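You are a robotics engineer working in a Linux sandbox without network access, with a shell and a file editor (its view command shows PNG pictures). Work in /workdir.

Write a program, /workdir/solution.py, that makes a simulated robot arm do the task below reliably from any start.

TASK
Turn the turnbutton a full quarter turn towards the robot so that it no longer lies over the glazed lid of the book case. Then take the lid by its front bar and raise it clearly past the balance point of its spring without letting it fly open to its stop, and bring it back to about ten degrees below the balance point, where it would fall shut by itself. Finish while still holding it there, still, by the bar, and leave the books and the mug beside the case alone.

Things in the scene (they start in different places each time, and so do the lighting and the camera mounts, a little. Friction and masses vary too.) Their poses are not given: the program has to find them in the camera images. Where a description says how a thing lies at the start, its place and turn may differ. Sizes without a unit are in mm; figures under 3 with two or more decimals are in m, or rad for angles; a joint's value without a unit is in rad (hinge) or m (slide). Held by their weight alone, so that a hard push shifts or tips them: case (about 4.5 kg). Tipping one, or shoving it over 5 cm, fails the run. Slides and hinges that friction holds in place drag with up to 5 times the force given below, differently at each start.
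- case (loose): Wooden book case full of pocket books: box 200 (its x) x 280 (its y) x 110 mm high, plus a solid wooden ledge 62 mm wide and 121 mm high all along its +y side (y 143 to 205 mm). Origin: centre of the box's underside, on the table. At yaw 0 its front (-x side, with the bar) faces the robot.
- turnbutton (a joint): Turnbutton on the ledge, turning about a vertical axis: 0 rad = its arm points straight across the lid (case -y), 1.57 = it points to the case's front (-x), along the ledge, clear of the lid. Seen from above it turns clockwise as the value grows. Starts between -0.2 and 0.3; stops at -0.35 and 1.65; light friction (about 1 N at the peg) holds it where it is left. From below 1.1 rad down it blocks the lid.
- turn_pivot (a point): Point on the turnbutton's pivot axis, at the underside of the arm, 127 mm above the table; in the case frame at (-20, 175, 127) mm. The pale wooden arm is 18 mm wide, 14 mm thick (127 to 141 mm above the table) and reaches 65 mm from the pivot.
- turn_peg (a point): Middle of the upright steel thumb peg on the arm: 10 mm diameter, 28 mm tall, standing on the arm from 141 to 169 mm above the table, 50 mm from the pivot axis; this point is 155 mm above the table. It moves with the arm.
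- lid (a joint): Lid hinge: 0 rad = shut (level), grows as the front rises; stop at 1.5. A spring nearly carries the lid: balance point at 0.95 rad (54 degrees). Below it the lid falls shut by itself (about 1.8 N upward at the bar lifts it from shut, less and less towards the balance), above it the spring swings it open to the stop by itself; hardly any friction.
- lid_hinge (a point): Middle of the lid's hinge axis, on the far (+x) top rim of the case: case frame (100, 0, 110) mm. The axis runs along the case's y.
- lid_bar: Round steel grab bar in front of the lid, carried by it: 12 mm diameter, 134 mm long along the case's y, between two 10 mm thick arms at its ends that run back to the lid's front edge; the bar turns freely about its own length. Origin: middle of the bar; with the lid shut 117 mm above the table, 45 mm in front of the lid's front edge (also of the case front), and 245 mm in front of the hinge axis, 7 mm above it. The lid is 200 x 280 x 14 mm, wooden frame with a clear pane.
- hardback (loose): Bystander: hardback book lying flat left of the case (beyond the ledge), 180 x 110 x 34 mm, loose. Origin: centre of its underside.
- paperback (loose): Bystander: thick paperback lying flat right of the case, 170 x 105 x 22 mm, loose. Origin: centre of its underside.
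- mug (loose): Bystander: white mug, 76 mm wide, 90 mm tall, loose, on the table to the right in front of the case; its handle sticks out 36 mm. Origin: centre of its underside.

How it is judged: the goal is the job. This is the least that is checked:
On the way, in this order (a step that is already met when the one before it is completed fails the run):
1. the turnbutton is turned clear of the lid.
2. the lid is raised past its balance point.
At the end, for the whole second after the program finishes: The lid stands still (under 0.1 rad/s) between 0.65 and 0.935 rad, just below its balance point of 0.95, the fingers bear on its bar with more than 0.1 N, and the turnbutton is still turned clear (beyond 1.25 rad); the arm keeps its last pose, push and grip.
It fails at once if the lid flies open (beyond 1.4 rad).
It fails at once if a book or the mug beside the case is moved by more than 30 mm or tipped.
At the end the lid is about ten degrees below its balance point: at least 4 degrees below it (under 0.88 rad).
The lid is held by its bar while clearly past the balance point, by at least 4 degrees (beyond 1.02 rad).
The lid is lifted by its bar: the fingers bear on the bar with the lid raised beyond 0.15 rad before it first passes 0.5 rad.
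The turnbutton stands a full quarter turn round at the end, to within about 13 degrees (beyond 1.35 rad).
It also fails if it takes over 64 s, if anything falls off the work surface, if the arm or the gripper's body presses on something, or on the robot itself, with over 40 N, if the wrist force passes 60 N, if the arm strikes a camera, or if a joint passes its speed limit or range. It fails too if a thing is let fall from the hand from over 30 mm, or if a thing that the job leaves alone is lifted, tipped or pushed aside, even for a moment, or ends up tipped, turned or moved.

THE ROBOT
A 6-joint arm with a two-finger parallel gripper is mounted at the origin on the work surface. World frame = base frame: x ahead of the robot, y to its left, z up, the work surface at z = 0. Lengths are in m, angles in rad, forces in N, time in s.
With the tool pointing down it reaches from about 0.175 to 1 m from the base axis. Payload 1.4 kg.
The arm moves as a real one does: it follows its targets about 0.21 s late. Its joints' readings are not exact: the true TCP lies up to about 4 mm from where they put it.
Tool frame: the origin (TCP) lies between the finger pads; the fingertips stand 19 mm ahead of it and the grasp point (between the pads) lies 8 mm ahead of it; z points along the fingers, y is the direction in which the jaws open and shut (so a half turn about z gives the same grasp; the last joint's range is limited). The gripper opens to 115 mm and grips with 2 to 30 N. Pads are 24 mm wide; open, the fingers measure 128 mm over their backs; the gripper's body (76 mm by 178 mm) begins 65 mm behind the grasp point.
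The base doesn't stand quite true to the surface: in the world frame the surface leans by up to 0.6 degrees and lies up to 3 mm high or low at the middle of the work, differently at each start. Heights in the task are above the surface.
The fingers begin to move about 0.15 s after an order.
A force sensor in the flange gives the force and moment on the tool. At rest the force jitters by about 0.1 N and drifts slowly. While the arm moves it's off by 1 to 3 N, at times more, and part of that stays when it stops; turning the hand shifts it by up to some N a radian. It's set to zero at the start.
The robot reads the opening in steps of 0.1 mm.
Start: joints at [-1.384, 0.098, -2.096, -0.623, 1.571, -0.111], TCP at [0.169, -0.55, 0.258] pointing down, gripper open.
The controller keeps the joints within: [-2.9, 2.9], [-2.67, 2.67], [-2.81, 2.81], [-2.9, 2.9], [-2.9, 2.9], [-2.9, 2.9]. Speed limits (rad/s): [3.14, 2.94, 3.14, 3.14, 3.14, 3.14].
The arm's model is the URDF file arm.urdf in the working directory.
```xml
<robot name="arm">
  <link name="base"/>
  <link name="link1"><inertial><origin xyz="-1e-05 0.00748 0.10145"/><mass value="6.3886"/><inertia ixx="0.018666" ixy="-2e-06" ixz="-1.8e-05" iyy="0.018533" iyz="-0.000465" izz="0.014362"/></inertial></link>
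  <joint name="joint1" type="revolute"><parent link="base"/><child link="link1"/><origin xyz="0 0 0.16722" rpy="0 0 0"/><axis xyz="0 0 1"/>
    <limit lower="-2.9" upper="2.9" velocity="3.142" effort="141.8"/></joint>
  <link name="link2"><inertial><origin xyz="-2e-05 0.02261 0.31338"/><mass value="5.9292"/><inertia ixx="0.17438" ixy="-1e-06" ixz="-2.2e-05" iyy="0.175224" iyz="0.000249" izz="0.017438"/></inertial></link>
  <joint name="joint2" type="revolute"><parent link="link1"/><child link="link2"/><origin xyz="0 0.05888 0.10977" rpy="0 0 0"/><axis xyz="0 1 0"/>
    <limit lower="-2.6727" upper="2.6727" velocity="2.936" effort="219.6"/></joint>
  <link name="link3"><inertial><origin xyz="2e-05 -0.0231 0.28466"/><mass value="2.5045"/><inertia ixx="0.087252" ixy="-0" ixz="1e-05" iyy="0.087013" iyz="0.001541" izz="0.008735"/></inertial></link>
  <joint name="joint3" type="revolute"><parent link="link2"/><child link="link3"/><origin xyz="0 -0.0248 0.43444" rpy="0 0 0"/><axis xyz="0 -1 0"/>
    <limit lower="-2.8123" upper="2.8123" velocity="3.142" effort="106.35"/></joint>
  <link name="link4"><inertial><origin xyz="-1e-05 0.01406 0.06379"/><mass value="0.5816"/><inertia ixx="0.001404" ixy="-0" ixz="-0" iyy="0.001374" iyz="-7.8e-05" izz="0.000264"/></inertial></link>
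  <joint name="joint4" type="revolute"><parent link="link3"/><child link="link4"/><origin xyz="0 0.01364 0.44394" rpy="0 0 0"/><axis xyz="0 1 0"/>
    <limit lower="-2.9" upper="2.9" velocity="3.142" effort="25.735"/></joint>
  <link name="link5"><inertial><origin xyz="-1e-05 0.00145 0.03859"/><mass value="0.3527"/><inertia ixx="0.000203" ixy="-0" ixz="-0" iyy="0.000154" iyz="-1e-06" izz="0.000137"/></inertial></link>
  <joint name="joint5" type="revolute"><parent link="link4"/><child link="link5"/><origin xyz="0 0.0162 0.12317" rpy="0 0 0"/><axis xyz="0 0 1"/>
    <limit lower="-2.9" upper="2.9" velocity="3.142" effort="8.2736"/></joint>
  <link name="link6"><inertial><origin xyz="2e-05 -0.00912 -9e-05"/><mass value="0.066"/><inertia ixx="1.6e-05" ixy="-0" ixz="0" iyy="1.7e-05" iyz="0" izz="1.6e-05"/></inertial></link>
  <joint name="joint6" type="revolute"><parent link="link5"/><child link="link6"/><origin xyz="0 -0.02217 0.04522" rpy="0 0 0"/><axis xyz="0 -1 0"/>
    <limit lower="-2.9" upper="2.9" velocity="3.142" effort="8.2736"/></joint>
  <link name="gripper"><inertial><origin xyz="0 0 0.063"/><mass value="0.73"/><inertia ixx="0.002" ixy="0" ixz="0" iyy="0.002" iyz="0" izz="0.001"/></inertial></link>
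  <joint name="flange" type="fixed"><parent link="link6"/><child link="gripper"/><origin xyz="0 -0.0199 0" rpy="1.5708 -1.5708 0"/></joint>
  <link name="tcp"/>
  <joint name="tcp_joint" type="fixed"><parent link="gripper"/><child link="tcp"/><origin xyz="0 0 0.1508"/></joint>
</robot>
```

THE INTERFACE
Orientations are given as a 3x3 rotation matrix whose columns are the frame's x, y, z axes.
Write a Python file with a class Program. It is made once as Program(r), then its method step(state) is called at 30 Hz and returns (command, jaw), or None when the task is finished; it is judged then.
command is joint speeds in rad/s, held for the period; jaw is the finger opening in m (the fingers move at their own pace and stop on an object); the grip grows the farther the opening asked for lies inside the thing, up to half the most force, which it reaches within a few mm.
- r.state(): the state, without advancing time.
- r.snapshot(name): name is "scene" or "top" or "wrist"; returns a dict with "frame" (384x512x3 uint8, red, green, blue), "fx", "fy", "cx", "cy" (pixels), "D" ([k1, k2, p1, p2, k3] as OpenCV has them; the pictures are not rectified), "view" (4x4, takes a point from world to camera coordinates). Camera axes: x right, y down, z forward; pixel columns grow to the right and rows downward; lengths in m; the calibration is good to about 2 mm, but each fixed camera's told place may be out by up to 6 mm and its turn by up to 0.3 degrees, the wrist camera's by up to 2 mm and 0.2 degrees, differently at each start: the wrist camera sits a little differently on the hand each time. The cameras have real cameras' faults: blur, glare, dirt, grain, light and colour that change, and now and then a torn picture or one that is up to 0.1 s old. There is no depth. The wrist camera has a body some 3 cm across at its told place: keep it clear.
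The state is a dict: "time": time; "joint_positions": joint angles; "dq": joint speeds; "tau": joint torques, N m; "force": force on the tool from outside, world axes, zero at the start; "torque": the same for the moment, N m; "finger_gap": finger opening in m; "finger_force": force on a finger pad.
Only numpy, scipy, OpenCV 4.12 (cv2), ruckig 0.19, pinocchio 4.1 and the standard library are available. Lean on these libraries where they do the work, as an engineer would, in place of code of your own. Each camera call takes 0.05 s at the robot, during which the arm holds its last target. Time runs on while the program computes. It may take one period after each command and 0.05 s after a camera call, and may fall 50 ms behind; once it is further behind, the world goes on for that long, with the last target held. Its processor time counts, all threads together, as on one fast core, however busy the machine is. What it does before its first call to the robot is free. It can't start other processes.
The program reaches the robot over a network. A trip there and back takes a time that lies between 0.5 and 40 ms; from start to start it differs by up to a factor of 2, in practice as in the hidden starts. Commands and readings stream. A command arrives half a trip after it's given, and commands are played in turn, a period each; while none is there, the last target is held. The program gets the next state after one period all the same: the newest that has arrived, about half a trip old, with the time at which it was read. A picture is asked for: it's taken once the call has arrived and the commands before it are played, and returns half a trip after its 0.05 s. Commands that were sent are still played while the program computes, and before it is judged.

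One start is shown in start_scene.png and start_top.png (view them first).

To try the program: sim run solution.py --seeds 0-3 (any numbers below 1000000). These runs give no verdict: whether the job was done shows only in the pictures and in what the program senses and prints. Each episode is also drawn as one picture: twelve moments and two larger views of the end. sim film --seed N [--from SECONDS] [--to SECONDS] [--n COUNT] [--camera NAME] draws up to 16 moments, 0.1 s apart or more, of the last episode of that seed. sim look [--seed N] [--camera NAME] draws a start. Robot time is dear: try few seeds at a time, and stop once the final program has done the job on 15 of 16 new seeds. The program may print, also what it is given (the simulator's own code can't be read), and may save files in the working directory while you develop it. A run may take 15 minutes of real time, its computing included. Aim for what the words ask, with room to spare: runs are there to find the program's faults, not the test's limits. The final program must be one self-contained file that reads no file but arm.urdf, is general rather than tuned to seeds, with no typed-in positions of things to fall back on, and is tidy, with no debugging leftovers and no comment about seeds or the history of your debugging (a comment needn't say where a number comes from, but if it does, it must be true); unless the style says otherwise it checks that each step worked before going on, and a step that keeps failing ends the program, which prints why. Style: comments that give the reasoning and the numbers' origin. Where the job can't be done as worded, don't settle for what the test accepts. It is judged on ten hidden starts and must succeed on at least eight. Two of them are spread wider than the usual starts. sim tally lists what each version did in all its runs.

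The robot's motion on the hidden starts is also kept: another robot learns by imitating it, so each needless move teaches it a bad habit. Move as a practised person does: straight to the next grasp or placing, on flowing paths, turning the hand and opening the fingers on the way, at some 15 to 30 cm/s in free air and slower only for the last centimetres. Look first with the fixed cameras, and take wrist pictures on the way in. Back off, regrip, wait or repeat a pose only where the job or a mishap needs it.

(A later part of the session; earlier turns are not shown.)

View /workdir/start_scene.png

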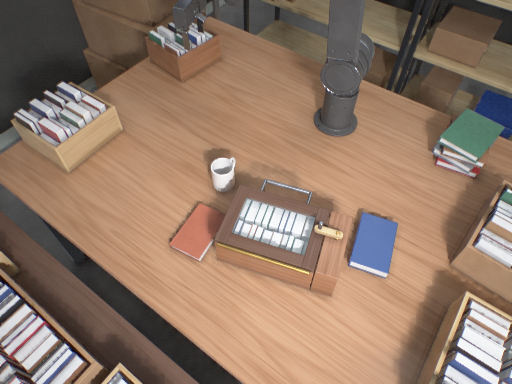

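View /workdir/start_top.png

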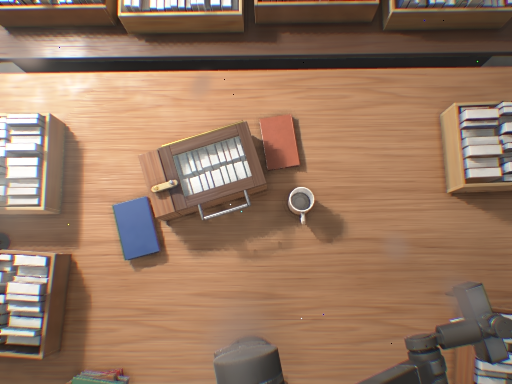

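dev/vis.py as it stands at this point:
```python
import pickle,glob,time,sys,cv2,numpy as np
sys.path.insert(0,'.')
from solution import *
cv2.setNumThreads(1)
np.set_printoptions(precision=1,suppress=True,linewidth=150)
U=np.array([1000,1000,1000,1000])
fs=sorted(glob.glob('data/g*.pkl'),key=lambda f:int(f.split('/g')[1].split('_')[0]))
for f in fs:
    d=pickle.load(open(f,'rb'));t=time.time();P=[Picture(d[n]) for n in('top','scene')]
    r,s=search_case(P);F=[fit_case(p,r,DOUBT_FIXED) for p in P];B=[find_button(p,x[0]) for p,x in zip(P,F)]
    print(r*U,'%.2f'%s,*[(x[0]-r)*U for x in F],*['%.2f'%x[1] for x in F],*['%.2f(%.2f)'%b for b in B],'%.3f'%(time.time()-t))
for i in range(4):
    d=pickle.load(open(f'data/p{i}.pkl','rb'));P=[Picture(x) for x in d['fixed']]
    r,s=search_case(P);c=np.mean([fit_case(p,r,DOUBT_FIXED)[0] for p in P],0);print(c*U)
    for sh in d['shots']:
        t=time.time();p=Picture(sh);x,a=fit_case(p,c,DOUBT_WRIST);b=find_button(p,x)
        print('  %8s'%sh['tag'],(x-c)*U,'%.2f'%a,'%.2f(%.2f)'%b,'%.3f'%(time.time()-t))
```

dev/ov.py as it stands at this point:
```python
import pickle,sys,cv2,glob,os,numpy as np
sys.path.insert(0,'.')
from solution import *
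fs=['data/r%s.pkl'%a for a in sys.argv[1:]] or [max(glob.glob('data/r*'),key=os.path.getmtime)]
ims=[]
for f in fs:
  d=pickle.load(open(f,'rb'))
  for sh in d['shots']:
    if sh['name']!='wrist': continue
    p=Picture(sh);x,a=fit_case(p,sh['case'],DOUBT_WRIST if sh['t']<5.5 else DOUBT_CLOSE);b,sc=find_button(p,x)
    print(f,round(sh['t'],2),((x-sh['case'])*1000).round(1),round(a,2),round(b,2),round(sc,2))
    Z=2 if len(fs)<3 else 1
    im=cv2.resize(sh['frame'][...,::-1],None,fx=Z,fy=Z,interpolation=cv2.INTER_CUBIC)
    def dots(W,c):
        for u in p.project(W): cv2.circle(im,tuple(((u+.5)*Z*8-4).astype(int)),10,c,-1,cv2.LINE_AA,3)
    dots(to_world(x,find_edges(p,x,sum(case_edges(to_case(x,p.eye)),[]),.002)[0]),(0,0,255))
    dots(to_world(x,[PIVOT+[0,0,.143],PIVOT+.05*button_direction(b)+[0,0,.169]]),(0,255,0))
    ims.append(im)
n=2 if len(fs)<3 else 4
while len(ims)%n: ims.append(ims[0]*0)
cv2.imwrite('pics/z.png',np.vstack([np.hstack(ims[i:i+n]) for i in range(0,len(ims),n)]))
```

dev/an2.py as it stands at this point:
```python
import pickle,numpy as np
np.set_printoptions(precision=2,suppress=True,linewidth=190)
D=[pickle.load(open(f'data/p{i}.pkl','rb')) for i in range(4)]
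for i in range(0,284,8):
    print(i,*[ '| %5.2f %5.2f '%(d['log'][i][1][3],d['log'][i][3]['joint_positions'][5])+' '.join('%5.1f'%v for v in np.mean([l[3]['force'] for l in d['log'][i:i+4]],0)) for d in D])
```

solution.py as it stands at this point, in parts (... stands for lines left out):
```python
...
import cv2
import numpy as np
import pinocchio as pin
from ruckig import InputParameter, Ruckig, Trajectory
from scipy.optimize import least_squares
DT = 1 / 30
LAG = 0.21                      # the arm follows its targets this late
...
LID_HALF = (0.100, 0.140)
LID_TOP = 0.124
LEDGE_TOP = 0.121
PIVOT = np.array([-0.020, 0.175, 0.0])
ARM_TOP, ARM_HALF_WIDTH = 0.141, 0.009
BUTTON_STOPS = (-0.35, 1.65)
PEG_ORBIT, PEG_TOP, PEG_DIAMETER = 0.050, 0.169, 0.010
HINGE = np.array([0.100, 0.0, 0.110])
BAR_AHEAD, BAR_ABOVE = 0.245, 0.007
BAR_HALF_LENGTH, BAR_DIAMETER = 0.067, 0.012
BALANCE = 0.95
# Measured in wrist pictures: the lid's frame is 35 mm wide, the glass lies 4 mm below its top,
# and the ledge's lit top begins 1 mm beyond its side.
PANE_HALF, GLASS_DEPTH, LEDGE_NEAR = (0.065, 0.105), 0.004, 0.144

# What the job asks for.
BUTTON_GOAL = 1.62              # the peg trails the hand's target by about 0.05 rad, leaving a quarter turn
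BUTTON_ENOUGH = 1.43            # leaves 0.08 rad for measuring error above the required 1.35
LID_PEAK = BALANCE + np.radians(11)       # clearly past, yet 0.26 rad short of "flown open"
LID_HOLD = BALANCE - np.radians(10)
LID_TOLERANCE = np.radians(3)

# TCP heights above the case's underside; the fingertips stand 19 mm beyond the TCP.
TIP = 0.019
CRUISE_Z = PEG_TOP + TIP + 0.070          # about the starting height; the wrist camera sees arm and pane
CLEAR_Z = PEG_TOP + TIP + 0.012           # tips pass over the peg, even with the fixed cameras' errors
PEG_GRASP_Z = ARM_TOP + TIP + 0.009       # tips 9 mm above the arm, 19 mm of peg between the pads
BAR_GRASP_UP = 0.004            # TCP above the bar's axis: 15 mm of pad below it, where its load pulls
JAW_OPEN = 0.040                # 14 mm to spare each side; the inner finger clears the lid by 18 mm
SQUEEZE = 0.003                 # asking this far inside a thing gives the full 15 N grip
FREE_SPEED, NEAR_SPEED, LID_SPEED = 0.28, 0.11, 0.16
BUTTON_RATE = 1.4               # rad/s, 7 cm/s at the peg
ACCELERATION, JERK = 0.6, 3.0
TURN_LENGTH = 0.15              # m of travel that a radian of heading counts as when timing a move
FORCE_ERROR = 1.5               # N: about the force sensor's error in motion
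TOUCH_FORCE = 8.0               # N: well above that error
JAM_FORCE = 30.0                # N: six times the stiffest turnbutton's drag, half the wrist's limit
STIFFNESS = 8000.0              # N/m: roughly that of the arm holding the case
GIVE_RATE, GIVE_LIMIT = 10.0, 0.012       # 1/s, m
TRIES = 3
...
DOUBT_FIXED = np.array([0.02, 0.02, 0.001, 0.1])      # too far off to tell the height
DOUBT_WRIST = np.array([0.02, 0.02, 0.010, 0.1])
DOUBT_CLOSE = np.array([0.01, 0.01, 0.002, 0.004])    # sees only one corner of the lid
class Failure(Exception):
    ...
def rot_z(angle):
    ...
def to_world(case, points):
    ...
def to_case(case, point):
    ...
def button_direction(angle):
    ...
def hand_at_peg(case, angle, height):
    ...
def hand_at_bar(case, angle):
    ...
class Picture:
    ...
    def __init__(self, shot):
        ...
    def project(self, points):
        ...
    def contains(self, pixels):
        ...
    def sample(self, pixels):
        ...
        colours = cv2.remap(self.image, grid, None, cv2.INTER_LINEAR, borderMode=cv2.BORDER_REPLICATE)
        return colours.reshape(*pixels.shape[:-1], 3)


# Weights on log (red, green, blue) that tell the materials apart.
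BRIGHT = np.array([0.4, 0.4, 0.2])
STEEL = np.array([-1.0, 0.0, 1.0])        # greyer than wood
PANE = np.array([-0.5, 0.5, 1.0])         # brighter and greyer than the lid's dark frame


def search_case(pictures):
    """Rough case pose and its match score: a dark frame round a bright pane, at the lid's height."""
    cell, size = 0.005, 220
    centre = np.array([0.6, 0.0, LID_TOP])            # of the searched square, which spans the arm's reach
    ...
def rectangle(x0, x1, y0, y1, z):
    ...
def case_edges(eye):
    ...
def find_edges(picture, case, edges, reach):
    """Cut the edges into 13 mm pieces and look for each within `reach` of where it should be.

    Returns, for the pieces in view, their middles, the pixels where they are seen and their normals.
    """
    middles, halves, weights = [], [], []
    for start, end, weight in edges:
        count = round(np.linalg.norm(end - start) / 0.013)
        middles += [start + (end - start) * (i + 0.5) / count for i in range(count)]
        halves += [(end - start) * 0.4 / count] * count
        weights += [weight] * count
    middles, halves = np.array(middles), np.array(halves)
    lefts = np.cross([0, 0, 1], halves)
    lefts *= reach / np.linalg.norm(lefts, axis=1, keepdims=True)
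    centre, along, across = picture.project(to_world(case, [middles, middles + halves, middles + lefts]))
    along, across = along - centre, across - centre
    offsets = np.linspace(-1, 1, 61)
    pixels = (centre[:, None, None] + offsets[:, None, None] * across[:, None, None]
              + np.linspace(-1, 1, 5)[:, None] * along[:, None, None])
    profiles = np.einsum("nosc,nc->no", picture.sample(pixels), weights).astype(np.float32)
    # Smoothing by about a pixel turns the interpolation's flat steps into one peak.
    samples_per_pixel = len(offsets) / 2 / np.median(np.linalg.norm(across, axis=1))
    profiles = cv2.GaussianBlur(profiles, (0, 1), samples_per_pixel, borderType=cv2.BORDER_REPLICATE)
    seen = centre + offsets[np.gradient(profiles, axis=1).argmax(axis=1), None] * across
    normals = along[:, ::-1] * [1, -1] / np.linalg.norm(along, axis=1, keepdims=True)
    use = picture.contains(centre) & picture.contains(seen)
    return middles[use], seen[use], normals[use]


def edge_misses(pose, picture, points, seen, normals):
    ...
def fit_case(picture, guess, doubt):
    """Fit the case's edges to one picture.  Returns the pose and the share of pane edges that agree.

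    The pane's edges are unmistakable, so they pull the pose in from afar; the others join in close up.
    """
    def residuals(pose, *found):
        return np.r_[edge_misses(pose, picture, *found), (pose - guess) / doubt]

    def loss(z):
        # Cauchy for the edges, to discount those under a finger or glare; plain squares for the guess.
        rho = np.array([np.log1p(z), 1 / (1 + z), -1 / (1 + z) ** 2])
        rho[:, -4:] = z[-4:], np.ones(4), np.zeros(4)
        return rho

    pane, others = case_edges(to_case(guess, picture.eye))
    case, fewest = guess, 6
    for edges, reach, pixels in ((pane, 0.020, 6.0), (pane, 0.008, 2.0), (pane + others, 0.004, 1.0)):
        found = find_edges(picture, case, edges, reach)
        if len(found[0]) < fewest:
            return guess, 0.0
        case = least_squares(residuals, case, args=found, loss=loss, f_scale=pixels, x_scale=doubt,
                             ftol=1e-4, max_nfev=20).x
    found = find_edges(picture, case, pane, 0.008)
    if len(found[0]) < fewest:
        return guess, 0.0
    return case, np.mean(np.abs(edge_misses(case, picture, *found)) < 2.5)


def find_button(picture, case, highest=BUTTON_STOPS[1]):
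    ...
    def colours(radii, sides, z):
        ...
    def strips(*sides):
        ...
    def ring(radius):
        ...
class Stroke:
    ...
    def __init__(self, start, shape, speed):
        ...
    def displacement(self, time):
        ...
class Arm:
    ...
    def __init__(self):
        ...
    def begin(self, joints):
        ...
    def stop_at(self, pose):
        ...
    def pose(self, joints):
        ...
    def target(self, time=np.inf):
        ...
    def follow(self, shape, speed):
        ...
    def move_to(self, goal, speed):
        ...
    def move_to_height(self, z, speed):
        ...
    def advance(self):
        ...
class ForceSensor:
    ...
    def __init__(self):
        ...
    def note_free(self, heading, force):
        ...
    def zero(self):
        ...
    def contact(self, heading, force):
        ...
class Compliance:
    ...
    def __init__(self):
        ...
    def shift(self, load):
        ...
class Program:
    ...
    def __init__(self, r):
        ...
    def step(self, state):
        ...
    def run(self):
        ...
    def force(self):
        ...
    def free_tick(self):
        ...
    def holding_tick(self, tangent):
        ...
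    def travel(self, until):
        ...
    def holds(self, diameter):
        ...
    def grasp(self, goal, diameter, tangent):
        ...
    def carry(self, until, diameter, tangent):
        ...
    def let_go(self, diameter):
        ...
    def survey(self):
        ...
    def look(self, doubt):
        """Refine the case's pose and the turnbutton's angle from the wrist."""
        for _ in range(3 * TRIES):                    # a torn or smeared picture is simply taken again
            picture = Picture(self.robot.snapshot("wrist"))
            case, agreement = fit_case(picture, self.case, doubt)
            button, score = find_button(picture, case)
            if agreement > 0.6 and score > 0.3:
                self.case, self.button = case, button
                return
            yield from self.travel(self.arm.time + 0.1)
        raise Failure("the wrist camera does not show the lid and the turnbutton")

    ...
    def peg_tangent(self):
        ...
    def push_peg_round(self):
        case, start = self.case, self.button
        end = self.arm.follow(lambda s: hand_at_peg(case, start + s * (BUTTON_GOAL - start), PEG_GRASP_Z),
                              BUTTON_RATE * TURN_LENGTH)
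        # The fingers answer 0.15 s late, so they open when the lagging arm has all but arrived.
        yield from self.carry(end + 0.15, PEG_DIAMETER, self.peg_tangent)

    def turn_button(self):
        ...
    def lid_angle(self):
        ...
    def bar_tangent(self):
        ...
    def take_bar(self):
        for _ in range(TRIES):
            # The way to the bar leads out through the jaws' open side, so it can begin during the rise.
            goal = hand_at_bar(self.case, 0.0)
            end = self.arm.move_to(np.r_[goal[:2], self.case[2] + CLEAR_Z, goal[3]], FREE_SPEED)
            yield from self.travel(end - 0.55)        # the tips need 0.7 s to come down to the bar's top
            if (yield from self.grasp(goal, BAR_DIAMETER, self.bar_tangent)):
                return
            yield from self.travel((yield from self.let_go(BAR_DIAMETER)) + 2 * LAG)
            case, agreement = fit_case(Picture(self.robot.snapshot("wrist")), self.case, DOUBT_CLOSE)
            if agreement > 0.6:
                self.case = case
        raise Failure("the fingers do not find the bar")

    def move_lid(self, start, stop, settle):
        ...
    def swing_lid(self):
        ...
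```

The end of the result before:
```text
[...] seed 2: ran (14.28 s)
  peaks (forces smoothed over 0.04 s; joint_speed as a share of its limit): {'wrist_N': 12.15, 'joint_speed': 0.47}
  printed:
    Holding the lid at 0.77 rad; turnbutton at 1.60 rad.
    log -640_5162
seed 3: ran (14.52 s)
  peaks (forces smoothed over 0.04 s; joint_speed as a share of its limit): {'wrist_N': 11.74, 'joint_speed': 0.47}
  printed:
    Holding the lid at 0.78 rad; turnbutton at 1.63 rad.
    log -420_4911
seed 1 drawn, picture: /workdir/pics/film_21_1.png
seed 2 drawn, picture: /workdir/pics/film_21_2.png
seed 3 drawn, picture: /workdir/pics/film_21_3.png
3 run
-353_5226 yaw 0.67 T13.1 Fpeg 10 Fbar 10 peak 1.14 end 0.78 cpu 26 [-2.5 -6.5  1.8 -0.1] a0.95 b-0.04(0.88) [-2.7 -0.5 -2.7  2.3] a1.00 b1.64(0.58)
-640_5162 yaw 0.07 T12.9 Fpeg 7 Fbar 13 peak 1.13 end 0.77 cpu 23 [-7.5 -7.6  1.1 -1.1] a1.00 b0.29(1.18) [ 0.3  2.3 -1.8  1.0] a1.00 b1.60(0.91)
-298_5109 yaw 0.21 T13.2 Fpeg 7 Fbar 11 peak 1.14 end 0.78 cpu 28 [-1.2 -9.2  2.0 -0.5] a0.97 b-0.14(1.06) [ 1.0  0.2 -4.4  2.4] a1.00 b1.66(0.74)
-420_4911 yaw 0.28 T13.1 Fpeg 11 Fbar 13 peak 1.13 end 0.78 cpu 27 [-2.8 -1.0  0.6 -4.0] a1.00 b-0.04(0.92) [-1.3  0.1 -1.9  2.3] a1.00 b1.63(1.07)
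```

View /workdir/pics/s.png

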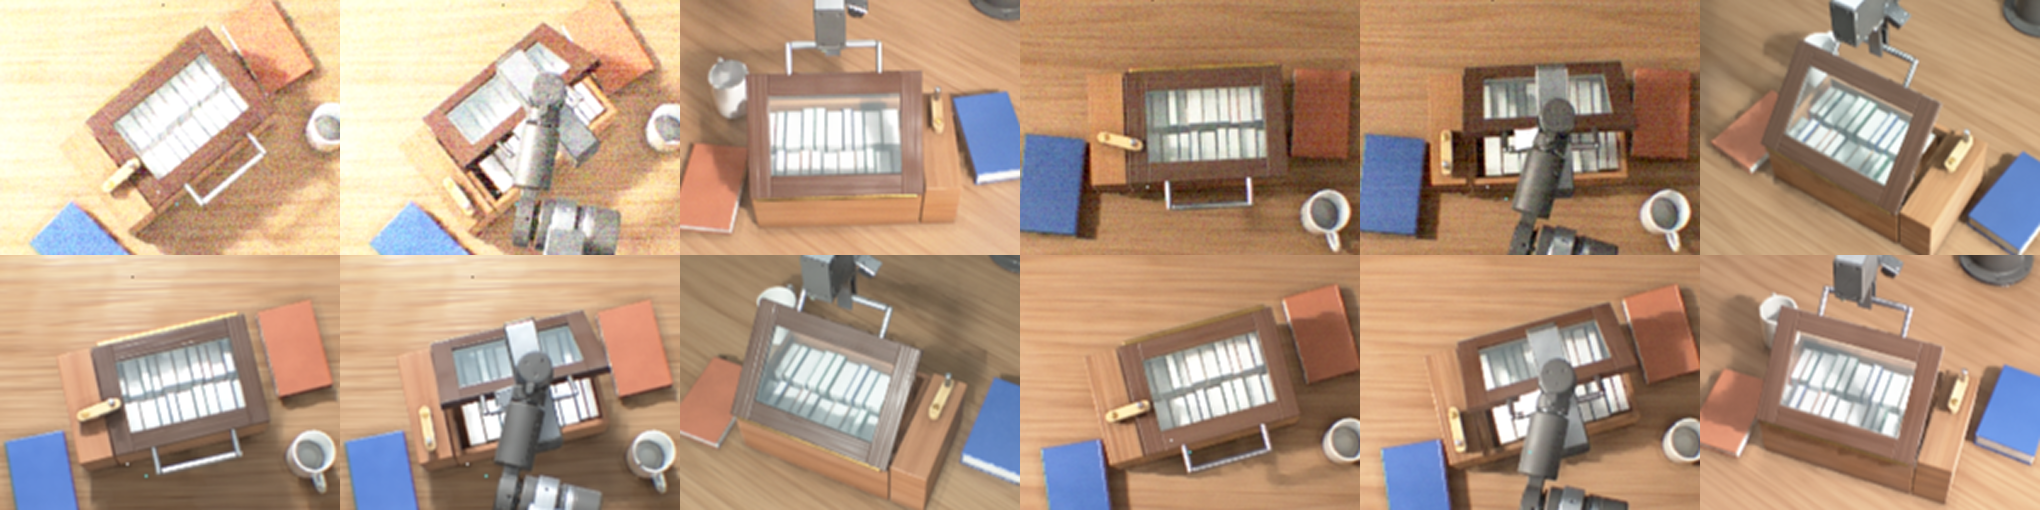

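```bash
cd /workdir; cat > dev/truth.py <<'E'
# lid angle, turnbutton angle and case shift from the fixed cameras alone
import pickle,sys,glob,os,cv2,numpy as np
sys.path.insert(0,'.')
from solution import *
def truth(d):
    S=d['shots'];c=d['log'][-1]['case'];p0,p1=Picture(S[1]),Picture(S[-1]);x=fit_case(p0,c*[1,1,0,1],DOUBT_FIXED)[0]
    ys=np.linspace(-.09,.09,30);best=[]
    A=np.arange(.4,1.4,.004)
    for a in A:
        def col(xl):
            dx,dz=xl-.1,.013;P=np.c_[np.full(30,.1+dx*np.cos(a)+dz*np.sin(a)),ys,np.full(30,.11-dx*np.sin(a)+dz*np.cos(a))]
            return (p1.sample(p1.project(to_world(x,P[None])))@PANE).mean()
        best.append(col(-.062)-col(-.068)+.5*(col(-.103)-col(-.097))+.5*(col(-.055)-col(-.08)))
    u=p0.project(to_world(x,np.array([[.1,.19,.06]])))[0]
    a,b=[cv2.GaussianBlur(cv2.getRectSubPix(p.image[...,1].copy(),(40,56),tuple(map(float,u))),(0,0),1) for p in (p0,p1)]
    try: w=cv2.findTransformECC(a,b,np.eye(2,3,dtype=np.float32),cv2.MOTION_TRANSLATION)[1][:,2]
    except cv2.error: w=np.full(2,np.nan)
    t0,t1=Picture(S[0]),Picture(S[-2]);xt=fit_case(t0,c*[1,1,0,1],DOUBT_FIXED)[0]
    return 'lid %.2f button top %.2f ledge shift px %s'%(A[np.argmax(best)],find_button(t1,xt)[0],w.round(2))
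for f in sorted(glob.glob('data/r*'),key=os.path.getmtime)[-int(sys.argv[1]):]: print(f,truth(pickle.load(open(f,'rb'))))
E
python3 dev/truth.py 4
cat > dev/stress.py <<'E'
import pickle,sys,glob,os,cv2,numpy as np
sys.path.insert(0,'.')
from solution import *
cv2.setNumThreads(1);rng=np.random.default_rng(0)
def degrade(sh):
    f=sh['frame'].astype(np.float32)*np.exp(rng.uniform(-1.1,.7))*rng.uniform(.85,1.15,3)
    yy,xx=np.mgrid[:384,:512];f+=rng.uniform(0,130)*np.exp(-((xx-rng.uniform(100,400))**2+(yy-rng.uniform(50,300))**2)/2/rng.uniform(25,80)**2)[...,None]
    f=cv2.GaussianBlur(f,(0,0),rng.uniform(.3,1.6))+rng.normal(0,rng.uniform(0,12),f.shape)
    return dict(sh,frame=np.clip(f,0,255).astype(np.uint8))
for kind,idx,doubt,err in (('first',0,DOUBT_WRIST,[.018,.018,.007,.02]),('check',-1,DOUBT_CLOSE,[.005,.005,.003,.005])):
  for deg in (0,1):
    n=rej=bad=0;E=[]
    for f in glob.glob('data/r*'):
        W=[s for s in pickle.load(open(f,'rb'))['shots'] if s['name']=='wrist'];sh=W[idx]
        p=Picture(sh);ref=fit_case(p,sh['case'],doubt)[0];rb=find_button(p,ref)[0]
        for k in range(int(sys.argv[1])):
            p=Picture(degrade(sh) if deg else sh);x,a=fit_case(p,ref+rng.uniform(-1,1,4)*err,doubt);b,s=find_button(p,x);n+=1
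            if a<=.6 or s<=.3: rej+=1; E.append(None); print('   rej',f,round(a,2),round(s,2),round(b-rb,2)) if rej<6 else 0;continue
            e=np.r_[np.abs(x-ref)*1000,abs(b-rb)*100];E.append(e)
    E=np.array([e for e in E if e is not None]);print(kind,deg,n,'rejected',rej,'max err',E.max(0).round(1),'p95',np.percentile(E,95,axis=0).round(1))
bad=0;sc=[]
for f in glob.glob('data/g*'):
    d=pickle.load(open(f,'rb'));ref=search_case([Picture(d[n]) for n in('top','scene')])[0]
    for k in range(5):
        r,s=search_case([Picture(degrade(d[n])) for n in('top','scene')]);sc.append(s);bad+=np.abs(r-ref)[:2].max()>.012
print('coarse bad',bad,np.sort(sc)[:6].round(2))
E
python3 dev/stress.py 40
```

```text
data/r-353_5226.pkl lid 0.76 button top 1.57 ledge shift px [nan nan]
data/r-640_5162.pkl lid 0.74 button top 1.55 ledge shift px [-0.12 -0.25]
data/r-298_5109.pkl lid 1.00 button top 1.63 ledge shift px [nan nan]
data/r-420_4911.pkl lid 0.50 button top 1.63 ledge shift px [-0.43  0.06]
first 0 200 rejected 0 max err [ 22.4  35.8  59.3   6.1 153. ] p95 [ 2.4 21.5  0.4  1.2  4.5]
first 1 200 rejected 0 max err [ 22.3  34.2  52.5   4.7 156. ] p95 [0.6 0.5 1.6 3.  3. ]
check 0 200 rejected 0 max err [0.4 0.2 1.5 3.  1.5] p95 [0.3 0.2 1.1 2.3 1.5]
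   rej data/r-640_5162.pkl 1.0 0.29 -0.03
   rej data/r-353_5226.pkl 1.0 0.27 0.0
   rej data/r-353_5226.pkl 1.0 0.28 -0.02
   rej data/r-353_5226.pkl 1.0 0.28 0.0
   rej data/r-525_5143.pkl 1.0 0.26 0.02
check 1 200 rejected 10 max err [ 1.   0.4  1.9  3.1 21. ] p95 [0.4 0.2 1.2 2.6 1.5]
coarse bad 0 [0.44 0.6  0.7  0.7  0.72 0.73]
```

```bash
cd /workdir; python3 - <<'E'
s=open('solution.py').read()
old=s[s.index("    # Smoothing by about a pixel"):s.index("    seen = centre + offsets")]
s=s.replace(old,"""    # Smoothing by a pixel turns the interpolation's flat steps into one peak; a wide search smooths
    # more, so that the thin lines between the books cannot outdo the edge of a broad band.
    samples_per_pixel = len(offsets) / 2 / np.median(np.linalg.norm(across, axis=1))
    profiles = cv2.GaussianBlur(profiles, (0, 1), max(samples_per_pixel, 3.5), borderType=cv2.BORDER_REPLICATE)
""")
s=s.replace("(pane, 0.020, 6.0), (pane, 0.008, 2.0)","(pane, 0.030, 6.0), (pane, 0.010, 2.0)")
s=s.replace("""    found = find_edges(picture, case, pane, 0.008)
    if len(found[0]) < fewest:
        return guess, 0.0
    return case, np.mean(np.abs(edge_misses(case, picture, *found)) < 2.5)
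""","""    # Each side must agree by itself: the two long ones say nothing about a slip along them.
    sides = [edge_misses(case, picture, *found) for found in
             (find_edges(picture, case, [side], 0.008) for side in pane) if len(found[0]) >= 3]
    return case, len(sides) >= 2 and all(np.median(np.abs(misses)) < 2.5 for misses in sides)
""")
s=s.replace("            return guess, 0.0\n","            return guess, False\n")
s=s.replace("Returns the pose and the share of pane edges that agree.","Returns the pose and whether the pane's edges bear it out.")
s=s.replace("case, agreement = fit_case","case, fits = fit_case").replace("if agreement > 0.6 and score > 0.3:","if fits and score > 0.3:                  # the turnbutton scores about 0.6 to 1.2").replace("if agreement > 0.6:","if fits:")
s=s.replace("    case, fewest = guess, 6\n","    case = guess\n").replace("< fewest:","< 6:")
s=s.replace("BUTTON_GOAL = 1.62              # the peg trails the hand's target by about 0.05 rad, leaving a quarter turn","BUTTON_GOAL = 1.60              # a quarter turn plus a little for the arm's lag and play; the stop is at 1.65")
s=s.replace("self.carry(end + 0.15, PEG","self.carry(end + 0.08, PEG")
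open('solution.py','w').write(s)
s=open('dev/truth.py').read()
s=s.replace("p0,p1=Picture(S[1]),Picture(S[-1])","p0,p1=Picture(S[0]),Picture(S[-2])").replace("ys=np.linspace(-.09,.09,30)","ys=np.r_[np.linspace(-.1,-.055,15),np.linspace(.055,.1,15)]")
s=s.replace("[[.1,.19,.06]]","[[.08,.18,.12]]").replace("(40,56)","(36,30)")
open('dev/truth.py','w').write(s)
E
python3 dev/truth.py 4; python3 dev/stress.py 60;python3 dev/vis.py | grep -vE "move"
```

```text
data/r-353_5226.pkl lid 0.77 button top 1.57 ledge shift px [nan nan]
data/r-640_5162.pkl lid 0.76 button top 1.55 ledge shift px [nan nan]
data/r-298_5109.pkl lid 0.66 button top 1.63 ledge shift px [nan nan]
data/r-420_4911.pkl lid 0.76 button top 1.63 ledge shift px [nan nan]
   rej data/r-640_5162.pkl 0 0.4 0.0
   rej data/r-640_5162.pkl 0 0.4 0.0
   rej data/r-640_5162.pkl 0 0.4 0.0
   rej data/r-640_5162.pkl 0 0.4 0.0
   rej data/r-640_5162.pkl 0 0.41 0.03
first 0 300 rejected 39 max err [ 2.3 35.7  0.4  1.5 30. ] p95 [ 2.3 35.7  0.4  0.8 30. ]
   rej data/r-640_5162.pkl 0 0.43 0.03
   rej data/r-640_5162.pkl 0 0.3 0.02
   rej data/r-640_5162.pkl 0 0.46 0.02
   rej data/r-640_5162.pkl 0 0.37 0.14
   rej data/r-640_5162.pkl 0 0.26 1.55
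first 1 300 rejected 34 max err [ 2.6 35.7  5.   5.2 30. ] p95 [ 2.3 35.7  1.3  2.9 29.6]
check 0 300 rejected 0 max err [ 22.4  37.1   4.9   5.7 160.5] p95 [  9.9  34.5   1.8   2.8 141. ]
   rej data/r-640_5162.pkl 1 0.23 -0.03
   rej data/r-353_5226.pkl 1 0.3 -1.26
   rej data/r-353_5226.pkl 1 0.24 0.0
   rej data/r-353_5226.pkl 1 0.25 -1.47
   rej data/r-353_5226.pkl 1 0.25 -1.49
check 1 300 rejected 24 max err [ 22.   36.3   3.2   3.9 147. ] p95 [0.7 0.4 1.5 2.6 1.5]
coarse bad 0 [0.54 0.58 0.64 0.66 0.67 0.7 ]
[607.5 -82.5   0.    0. ] 0.88 [ 2.7 -1.3  0.4  1. ] [-9.3 -3.9  0.7  5. ] 1.00 1.00 0.23(0.26) 0.25(0.71) 0.115
[621.7 -49.4   0.  180. ] 0.84 [-2.1  1.5 -0.2 26.6] [10.8 -4.1 -0.3 23.9] 1.00 1.00 -0.17(0.74) -0.40(0.51) 0.102
[596.3 -62.8   0.   60. ] 0.88 [ 1.  -5.   0.2  1.5] [-2.3  1.8  0.1 10.6] 1.00 1.00 0.28(0.75) 0.29(0.87) 0.096
[568.2  -7.2   0.  300. ] 0.88 [ -2.3  -1.3   0.6 -15.5] [  2.6   5.4   0.2 -10.6] 1.00 1.00 -0.04(0.80) -0.05(0.46) 0.103
[ 575.4  -48.     0.  -240. ] 0.90 [ -1.9  -1.5   0.4 -28. ] [ -0.9  -1.4   1.2 -19. ] 1.00 1.00 0.29(0.75) 0.31(0.70) 0.105
[564.   90.9   0.  300. ] 0.90 [ -1.7  -2.2   0.3 -27.2] [  1.3  -3.3   0.8 -19.8] 1.00 1.00 -0.04(0.61) 0.02(0.66) 0.112
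[643.5 -14.9   0.   60. ] 0.87 [-3.3  1.   0.4  7.4] [ 4.   3.   1.3 10.8] 1.00 1.00 -0.16(0.66) -0.17(0.54) 0.127
[ 570.5  -46.8    0.  -240. ] 0.89 [ 1.7 -4.   0.5 21.4] [-1.7 -0.2  0.5 18.8] 1.00 1.00 0.31(0.83) 0.32(0.88) 0.111
[ 565.2  -70.3    0.  -300. ] 0.88 [-3.5 -1.7  0.5  9.8] [ 4.6  1.1  0.7 14.3] 1.00 1.00 -0.05(0.80) -0.04(0.49) 0.116
[624.6  -3.1   0.  660. ] 0.93 [ 2.3 -1.4  0.   4.4] [-2.2  3.8  0.7  6.9] 1.00 1.00 -0.07(0.58) -0.05(0.57) 0.113
[ 605.6  -29.7    0.  -240. ] 0.89 [-4.7 -1.7  0.3 10.7] [-0.2  3.3  0.9 15.4] 1.00 1.00 -0.13(0.57) -0.11(0.65) 0.110
[ 602.2  -85.5    0.  -240. ] 0.80 [ -6.1   0.2   0.5 -33.4] [  3.3  -0.8   0.5 -33.7] 1.00 1.00 0.13(0.35) 0.14(0.77) 0.121
[604.3 -85.3   0.6   3.1]
     still [ 1.  -3.2  4.6  4. ] 1.00 0.25(1.08) 0.020
     still [ 1.  -3.1  4.7  4. ] 1.00 0.25(1.09) 0.020
      down [ 0.9 -3.2  4.8  3.1] 1.00 0.23(1.03) 0.019
       low [ 1.1 -3.3  4.2  4. ] 1.00 0.25(1.09) 0.020
       end [ 0.3 -1.1  3.7  1.3] 1.00 0.23(1.06) 0.018
       bar [-1.1 -1.   4.4  3. ] 1.00 0.73(0.19) 0.019
[624.6  -2.    0.4 665.5]
     still [-2.5 -6.5  0.5  2. ] 1.00 -0.04(1.02) 0.021
     still [-2.5 -6.6  0.5  2.7] 1.00 -0.05(1.02) 0.020
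      down [-2.7 -6.7  0.5  1.4] 1.00 -0.04(1.02) 0.020
       low [-2.7 -6.8 -0.5  0.8] 1.00 -0.04(0.98) 0.020
       end [-5.3 -7.  -1.2  1.6] 1.00 -0.05(1.16) 0.021
       bar [-5.8 -5.9 -2.4  4.2] 1.00 0.58(0.26) 0.018
[ 601.1  -85.8    0.5 -272.9]
     still [ 1.8 -2.2 -1.5 -4.2] 1.00 0.14(1.31) 0.018
     still [ 1.8 -2.2 -1.5 -4.2] 1.00 0.14(1.30) 0.017
      down [ 1.6 -2.1 -1.5 -4.2] 1.00 0.14(1.24) 0.018
       low [ 1.8 -2.1 -1.9 -4.4] 1.00 0.16(1.28) 0.019
       end [ 2.4  1.  -3.2 -3.5] 1.00 0.14(1.05) 0.017
       bar [ 1.5  1.1 -2.8 -4.3] 1.00 1.04(0.18) 0.018
[563.8  88.2   0.6 277.3]
     still [ 1.6 -1.3 -0.3 -1.9] 1.00 0.01(1.25) 0.018
     still [ 1.7 -1.2 -0.  -3. ] 1.00 0.01(1.22) 0.019
      down [ 1.6 -1.3 -3.5 -1.8] 1.00 0.02(1.20) 0.018
       low [ 1.9 -1.2 -0.1 -2.5] 1.00 0.02(1.17) 0.020
       end [-1.5 -2.6  0.6 -5.8] 1.00 -0.01(1.36) 0.019
       bar [-1.5 -2.5 -0.3 -8.9] 1.00 1.12(0.20) 0.019
```

```bash
cd /workdir; python3 dev/ov.py -640_5162 -353_5226 -298_5109 -420_4911
```

View /workdir/pics/z.png

```text
data/r-640_5162.pkl 3.47 [-9.8 28.1  0.6 -0.3] 0 -0.01 0.4
data/r-640_5162.pkl 6.63 [ 0.3  2.3 -1.7  1. ] 1 1.6 0.91
data/r-353_5226.pkl 3.5 [-2.6 -6.5  1.7 -0. ] 1 -0.04 0.88
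data/r-353_5226.pkl 6.87 [-2.7 -0.5 -2.6  2.3] 1 1.64 0.58
data/r-298_5109.pkl 3.57 [-1.2 -9.2  2.2 -0.2] 1 -0.14 1.07
data/r-298_5109.pkl 7.0 [ 0.8  0.1 -3.9  2.2] 1 1.64 0.75
data/r-420_4911.pkl 3.57 [-2.8 -1.   0.7 -4. ] 1 -0.04 0.92
data/r-420_4911.pkl 6.93 [-1.3  0.  -1.7  2.3] 1 1.61 1.07
```

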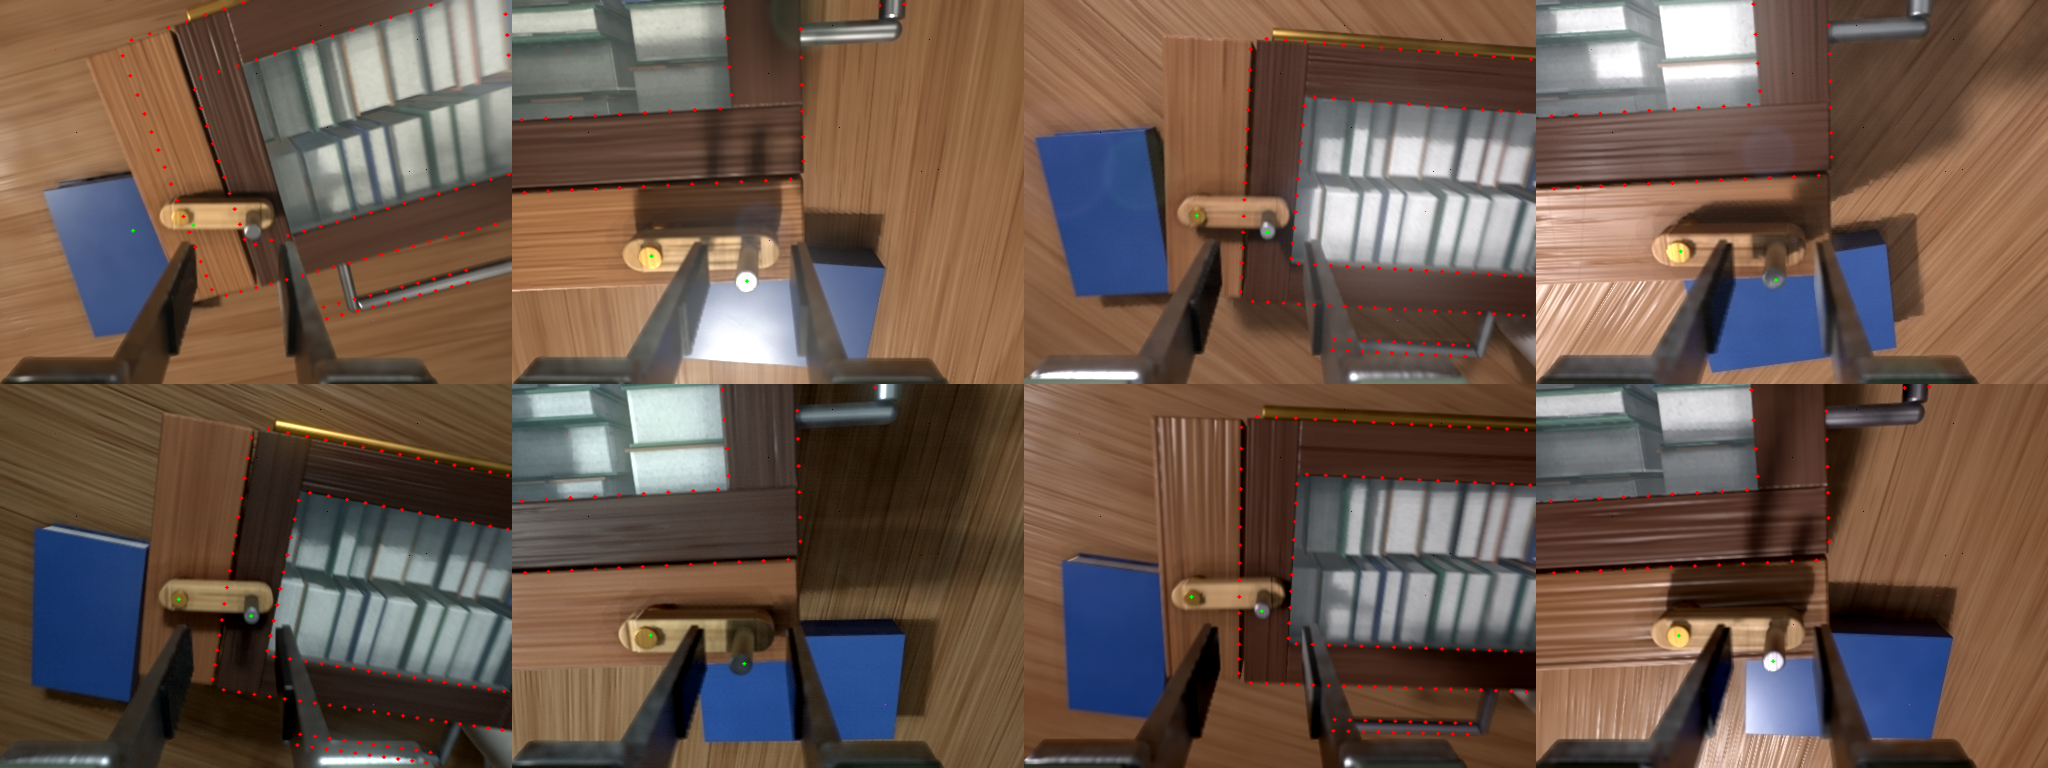

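```bash
cd /workdir; cat > dev/sweep.py <<'E'
import pickle,sys,glob,os,cv2,numpy as np,multiprocessing as mp
src=open('solution.py').read()
exec(open('dev/stress.py').read().split('for kind')[0])
T=[]
for f in glob.glob('data/r*'):
    d=pickle.load(open(f,'rb'));W=[s for s in d['shots'] if s['name']=='wrist']
    T+=[(W[-2],W[-1]['case'],0),(W[-1],d['log'][-1]['case'],1)]
for i in range(4):
    d=pickle.load(open(f'data/p{i}.pkl','rb'));P=[Picture(x) for x in d['fixed']];r=search_case(P)[0];sh=d['shots'][5]
    T.append((sh,fit_case(Picture(sh),r,DOUBT_WRIST)[0],0))
def go(a):
    w,sig,reach=a;g={};exec(src.replace('[-0.5, 0.5, 1.0]',str(w)).replace('samples_per_pixel, 3.5','samples_per_pixel, %f'%sig).replace('(pane, 0.030','(pane, %f'%reach),g)
    global rng;rng=np.random.default_rng(1);o=np.zeros((2,3),int)
    for sh,ref,k in T:
        for j in range(24):
            p=g['Picture'](degrade(sh) if j%2 else sh)
            x,ok=g['fit_case'](p,ref+rng.uniform(-1,1,4)*([.018,.018,.007,.02],[.006,.006,.003,.005])[k],(DOUBT_WRIST,DOUBT_CLOSE)[k])
            o[k,2 if not ok else int(np.abs(x-ref)[:3].max()>.006)]+=1
    return a,o.tolist()
for r in mp.get_context('fork').Pool(4).map(go,[(w,s,r) for w in([-.5,.5,1.],[-1.,.5,1.],[-1.3,.6,1.]) for s in (2,3.5,6) for r in(.022,.03)]): print(r)
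E
OMP_NUM_THREADS=1 python3 dev/sweep.py
```

```text
(([-0.5, 0.5, 1.0], 2, 0.022), [[204, 7, 5], [118, 0, 2]])
(([-0.5, 0.5, 1.0], 2, 0.03), [[206, 6, 4], [107, 13, 0]])
(([-0.5, 0.5, 1.0], 3.5, 0.022), [[206, 3, 7], [120, 0, 0]])
(([-0.5, 0.5, 1.0], 3.5, 0.03), [[214, 0, 2], [108, 11, 1]])
(([-0.5, 0.5, 1.0], 6, 0.022), [[209, 3, 4], [120, 0, 0]])
(([-0.5, 0.5, 1.0], 6, 0.03), [[215, 0, 1], [108, 11, 1]])
(([-1.0, 0.5, 1.0], 2, 0.022), [[208, 4, 4], [120, 0, 0]])
(([-1.0, 0.5, 1.0], 2, 0.03), [[213, 0, 3], [110, 8, 2]])
(([-1.0, 0.5, 1.0], 3.5, 0.022), [[210, 2, 4], [119, 0, 1]])
(([-1.0, 0.5, 1.0], 3.5, 0.03), [[215, 0, 1], [113, 6, 1]])
(([-1.0, 0.5, 1.0], 6, 0.022), [[212, 0, 4], [119, 0, 1]])
(([-1.0, 0.5, 1.0], 6, 0.03), [[214, 0, 2], [116, 2, 2]])
(([-1.3, 0.6, 1.0], 2, 0.022), [[208, 2, 6], [120, 0, 0]])
(([-1.3, 0.6, 1.0], 2, 0.03), [[214, 1, 1], [118, 2, 0]])
(([-1.3, 0.6, 1.0], 3.5, 0.022), [[210, 0, 6], [120, 0, 0]])
(([-1.3, 0.6, 1.0], 3.5, 0.03), [[216, 0, 0], [119, 1, 0]])
(([-1.3, 0.6, 1.0], 6, 0.022), [[214, 0, 2], [116, 0, 4]])
(([-1.3, 0.6, 1.0], 6, 0.03), [[214, 0, 2], [115, 1, 4]])
```

```bash
cd /workdir; python3 - <<'E'
s=open('solution.py').read()
s=s.replace("PANE = np.array([-0.5, 0.5, 1.0])         # brighter and greyer than the lid's dark frame","PANE = np.array([-1.3, 0.6, 1.0])         # mostly hue, so that shadows and dark gaps count for little")
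s=s.replace("""    case = guess
    for edges, reach, pixels in ((pane, 0.030, 6.0), (pane, 0.010, 2.0), (pane + others, 0.004, 1.0)):""","""    case = guess
    for edges, reach, pixels in ((pane, 1.4 * doubt[0], 6.0), (pane, 0.010, 2.0), (pane + others, 0.004, 1.0)):""")
open('solution.py','w').write(s)
E
python3 dev/stress.py 60; python3 dev/vis.py | head -12
cat solution.py dev/tail.py > dev/fault1.py; cat >> dev/fault1.py <<'E'
# faults: first turn stops short; first bar grasp closes above the bar
_Q=Program
class Program(_Q):
    n=m=0
    def push_peg_round(s):
        global BUTTON_GOAL
        s.n+=1; BUTTON_GOAL=1.1 if s.n==1 else 1.60
        yield from _Q.push_peg_round(s)
    def grasp(s,goal,d,t):
        if d==BAR_DIAMETER:
            s.m+=1
            if s.m==1: goal=goal+[0,0,.03,0]
        ok=yield from _Q.grasp(s,goal,d,t); print('grasp',d,ok,round(s.arm.time,1),round(s.button,2)); return ok
E
cat solution.py dev/tail.py > dev/fault2.py; cat >> dev/fault2.py <<'E'
# fault: first peg grasp aimed 9 mm too low, onto the arm
_Q=Program
class Program(_Q):
    m=0
    def grasp(s,goal,d,t):
        s.m+=1
        if s.m==1: goal=goal-[0,0,.014,0]
        ok=yield from _Q.grasp(s,goal,d,t); print('grasp',d,ok,round(s.arm.time,1),round(s.button,2)); return ok
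E
sed -i 's/9 mm too low/14 mm too low/' dev/fault2.py
sim run dev/fault1.py --seeds 11; sim run dev/fault2.py --seeds 8; python3 dev/sum.py 2; python3 dev/truth.py 2
```

```text
first 0 300 rejected 0 max err [0.2 0.1 0.4 1.2 1.5] p95 [0.1 0.1 0.2 0.7 0. ]
   rej data/r-525_5143.pkl 0 0.8 0.0
   rej data/r-525_5143.pkl 0 0.57 0.0
   rej data/r-525_5143.pkl 0 0.34 1.5
   rej data/r-298_5109.pkl 0 0.67 -0.02
   rej data/r-298_5109.pkl 0 0.74 0.0
first 1 300 rejected 7 max err [  2.    1.1   4.8   7.8 150. ] p95 [0.6 0.3 2.2 3.5 1.5]
check 0 300 rejected 0 max err [0.7 0.3 2.  2.8 1.5] p95 [0.4 0.2 1.5 2.3 1.5]
   rej data/r-640_5162.pkl 1 0.23 -0.03
   rej data/r-353_5226.pkl 1 0.24 0.0
   rej data/r-353_5226.pkl 1 0.22 -0.93
   rej data/r-353_5226.pkl 1 0.24 -0.95
   rej data/r-353_5226.pkl 1 0.24 -0.93
check 1 300 rejected 25 max err [ 1.1  0.6  2.4  3.6 24. ] p95 [0.6 0.3 1.5 2.7 1.5]
coarse bad 0 [0.54 0.58 0.64 0.66 0.67 0.7 ]
[607.5 -82.5   0.    0. ] 0.88 [ 2.5 -1.4  0.5  0.6] [-9.4 -3.7  0.8  4.8] 1.00 1.00 0.23(0.26) 0.25(0.69) 0.118
[621.7 -49.4   0.  180. ] 0.84 [-2.2  1.3 -0.1 26. ] [11.  -4.1 -0.2 24.3] 1.00 1.00 -0.19(0.73) -0.40(0.52) 0.111
[596.3 -62.8   0.   60. ] 0.88 [ 1.  -5.4  0.3  0.5] [-2.4  2.   0.1  9.7] 1.00 1.00 0.28(0.76) 0.29(0.85) 0.113
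[568.2  -7.2   0.  300. ] 0.88 [ -2.3  -1.5   0.7 -16.2] [  2.5   5.4   0.2 -11.8] 1.00 1.00 -0.04(0.81) -0.05(0.46) 0.117
[ 575.4  -48.     0.  -240. ] 0.90 [ -2.   -1.5   0.4 -28.1] [ -1.   -0.6   0.6 -16.6] 1.00 1.00 0.29(0.75) 0.28(0.72) 0.111
[564.   90.9   0.  300. ] 0.90 [ -1.7  -2.4   0.4 -27.3] [  1.3  -3.4   0.9 -19.9] 1.00 1.00 -0.04(0.61) 0.02(0.67) 0.107
[643.5 -14.9   0.   60. ] 0.87 [-3.4  0.7  0.5  7.2] [ 3.8  3.3  1.3 12.8] 1.00 1.00 -0.16(0.65) -0.17(0.59) 0.114
[ 570.5  -46.8    0.  -240. ] 0.89 [ 1.6 -4.   0.6 21. ] [-1.8 -0.   0.5 18.8] 1.00 1.00 0.31(0.83) 0.32(0.87) 0.128
[ 565.2  -70.3    0.  -300. ] 0.88 [-3.6 -1.7  0.6  9.5] [ 4.4  1.2  0.7 15.2] 1.00 1.00 -0.05(0.81) -0.05(0.49) 0.119
[624.6  -3.1   0.  660. ] 0.93 [ 2.5 -1.5  0.1  3. ] [-2.1  3.8  0.8  6.8] 1.00 1.00 -0.07(0.58) -0.04(0.58) 0.120
[ 605.6  -29.7    0.  -240. ] 0.89 [-4.8 -1.8  0.4 10.1] [-0.3  3.4  0.9 15.6] 1.00 1.00 -0.13(0.57) -0.11(0.65) 0.117
[ 602.2  -85.5    0.  -240. ] 0.80 [ -6.2   0.2   0.5 -34.2] [  3.1  -0.4   0.3 -31.9] 1.00 1.00 0.13(0.35) 0.14(0.80) 0.114
seed 11: ran (21.57 s, 0.06 s of it while the program computed)
  peaks (forces smoothed over 0.04 s; joint_speed as a share of its limit): {'wrist_N': 13.63, 'joint_speed': 0.6}
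  printed:
    grasp 0.01 True 4.6 0.14
    grasp 0.01 True 8.9 1.07
    grasp 0.012 False 13.1 1.51
    grasp 0.012 True 16.0 1.51
    Holding the lid at 0.78 rad; turnbutton at 1.51 rad.
    log -306_5073
seed 11 drawn, picture: /workdir/pics/film_22_11.png
1 run
seed 8: ran (14.47 s, 0.05 s of it while the program computed)
  peaks (forces smoothed over 0.04 s; joint_speed as a share of its limit): {'wrist_N': 12.41, 'joint_speed': 0.48}
  printed:
    grasp 0.01 True 4.6 -0.05
    grasp 0.012 True 9.1 1.57
    Holding the lid at 0.78 rad; turnbutton at 1.57 rad.
    log -768_5087
seed 8 drawn, picture: /workdir/pics/film_23_8.png
1 run
-306_5073 yaw -0.28 T20.2 Fpeg 16 Fbar 12 peak 1.14 end 0.78 cpu 30 [ 1.6 -2.0 -1.2 -4.2] a1.00 b0.14(1.16) [-0.1  2.4 -1.2 -2.1] a1.00 b1.06(1.15) [-0.1 -0.2 -0.5  1.1] a1.00 b1.07(1.14) [-6.4 -3.9 -0.4 -4.5] a1.00 b1.51(0.52) [-1.2  3.9  0.8 -1.9] a0.00 b1.07(0.17)
-768_5087 yaw -0.29 T13.1 Fpeg 12 Fbar 13 peak 1.14 end 0.78 cpu 26 [-4.5 -0.1  3.7 -4.3] a1.00 b-0.05(1.07) [-0.9  0.5 -2.9  1.2] a1.00 b1.57(0.76)
data/r-306_5073.pkl lid 0.72 button top 0.14 ledge shift px [-4.98 -1.8 ]
data/r-768_5087.pkl lid 0.77 button top 1.60 ledge shift px [0.7  1.06]
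```

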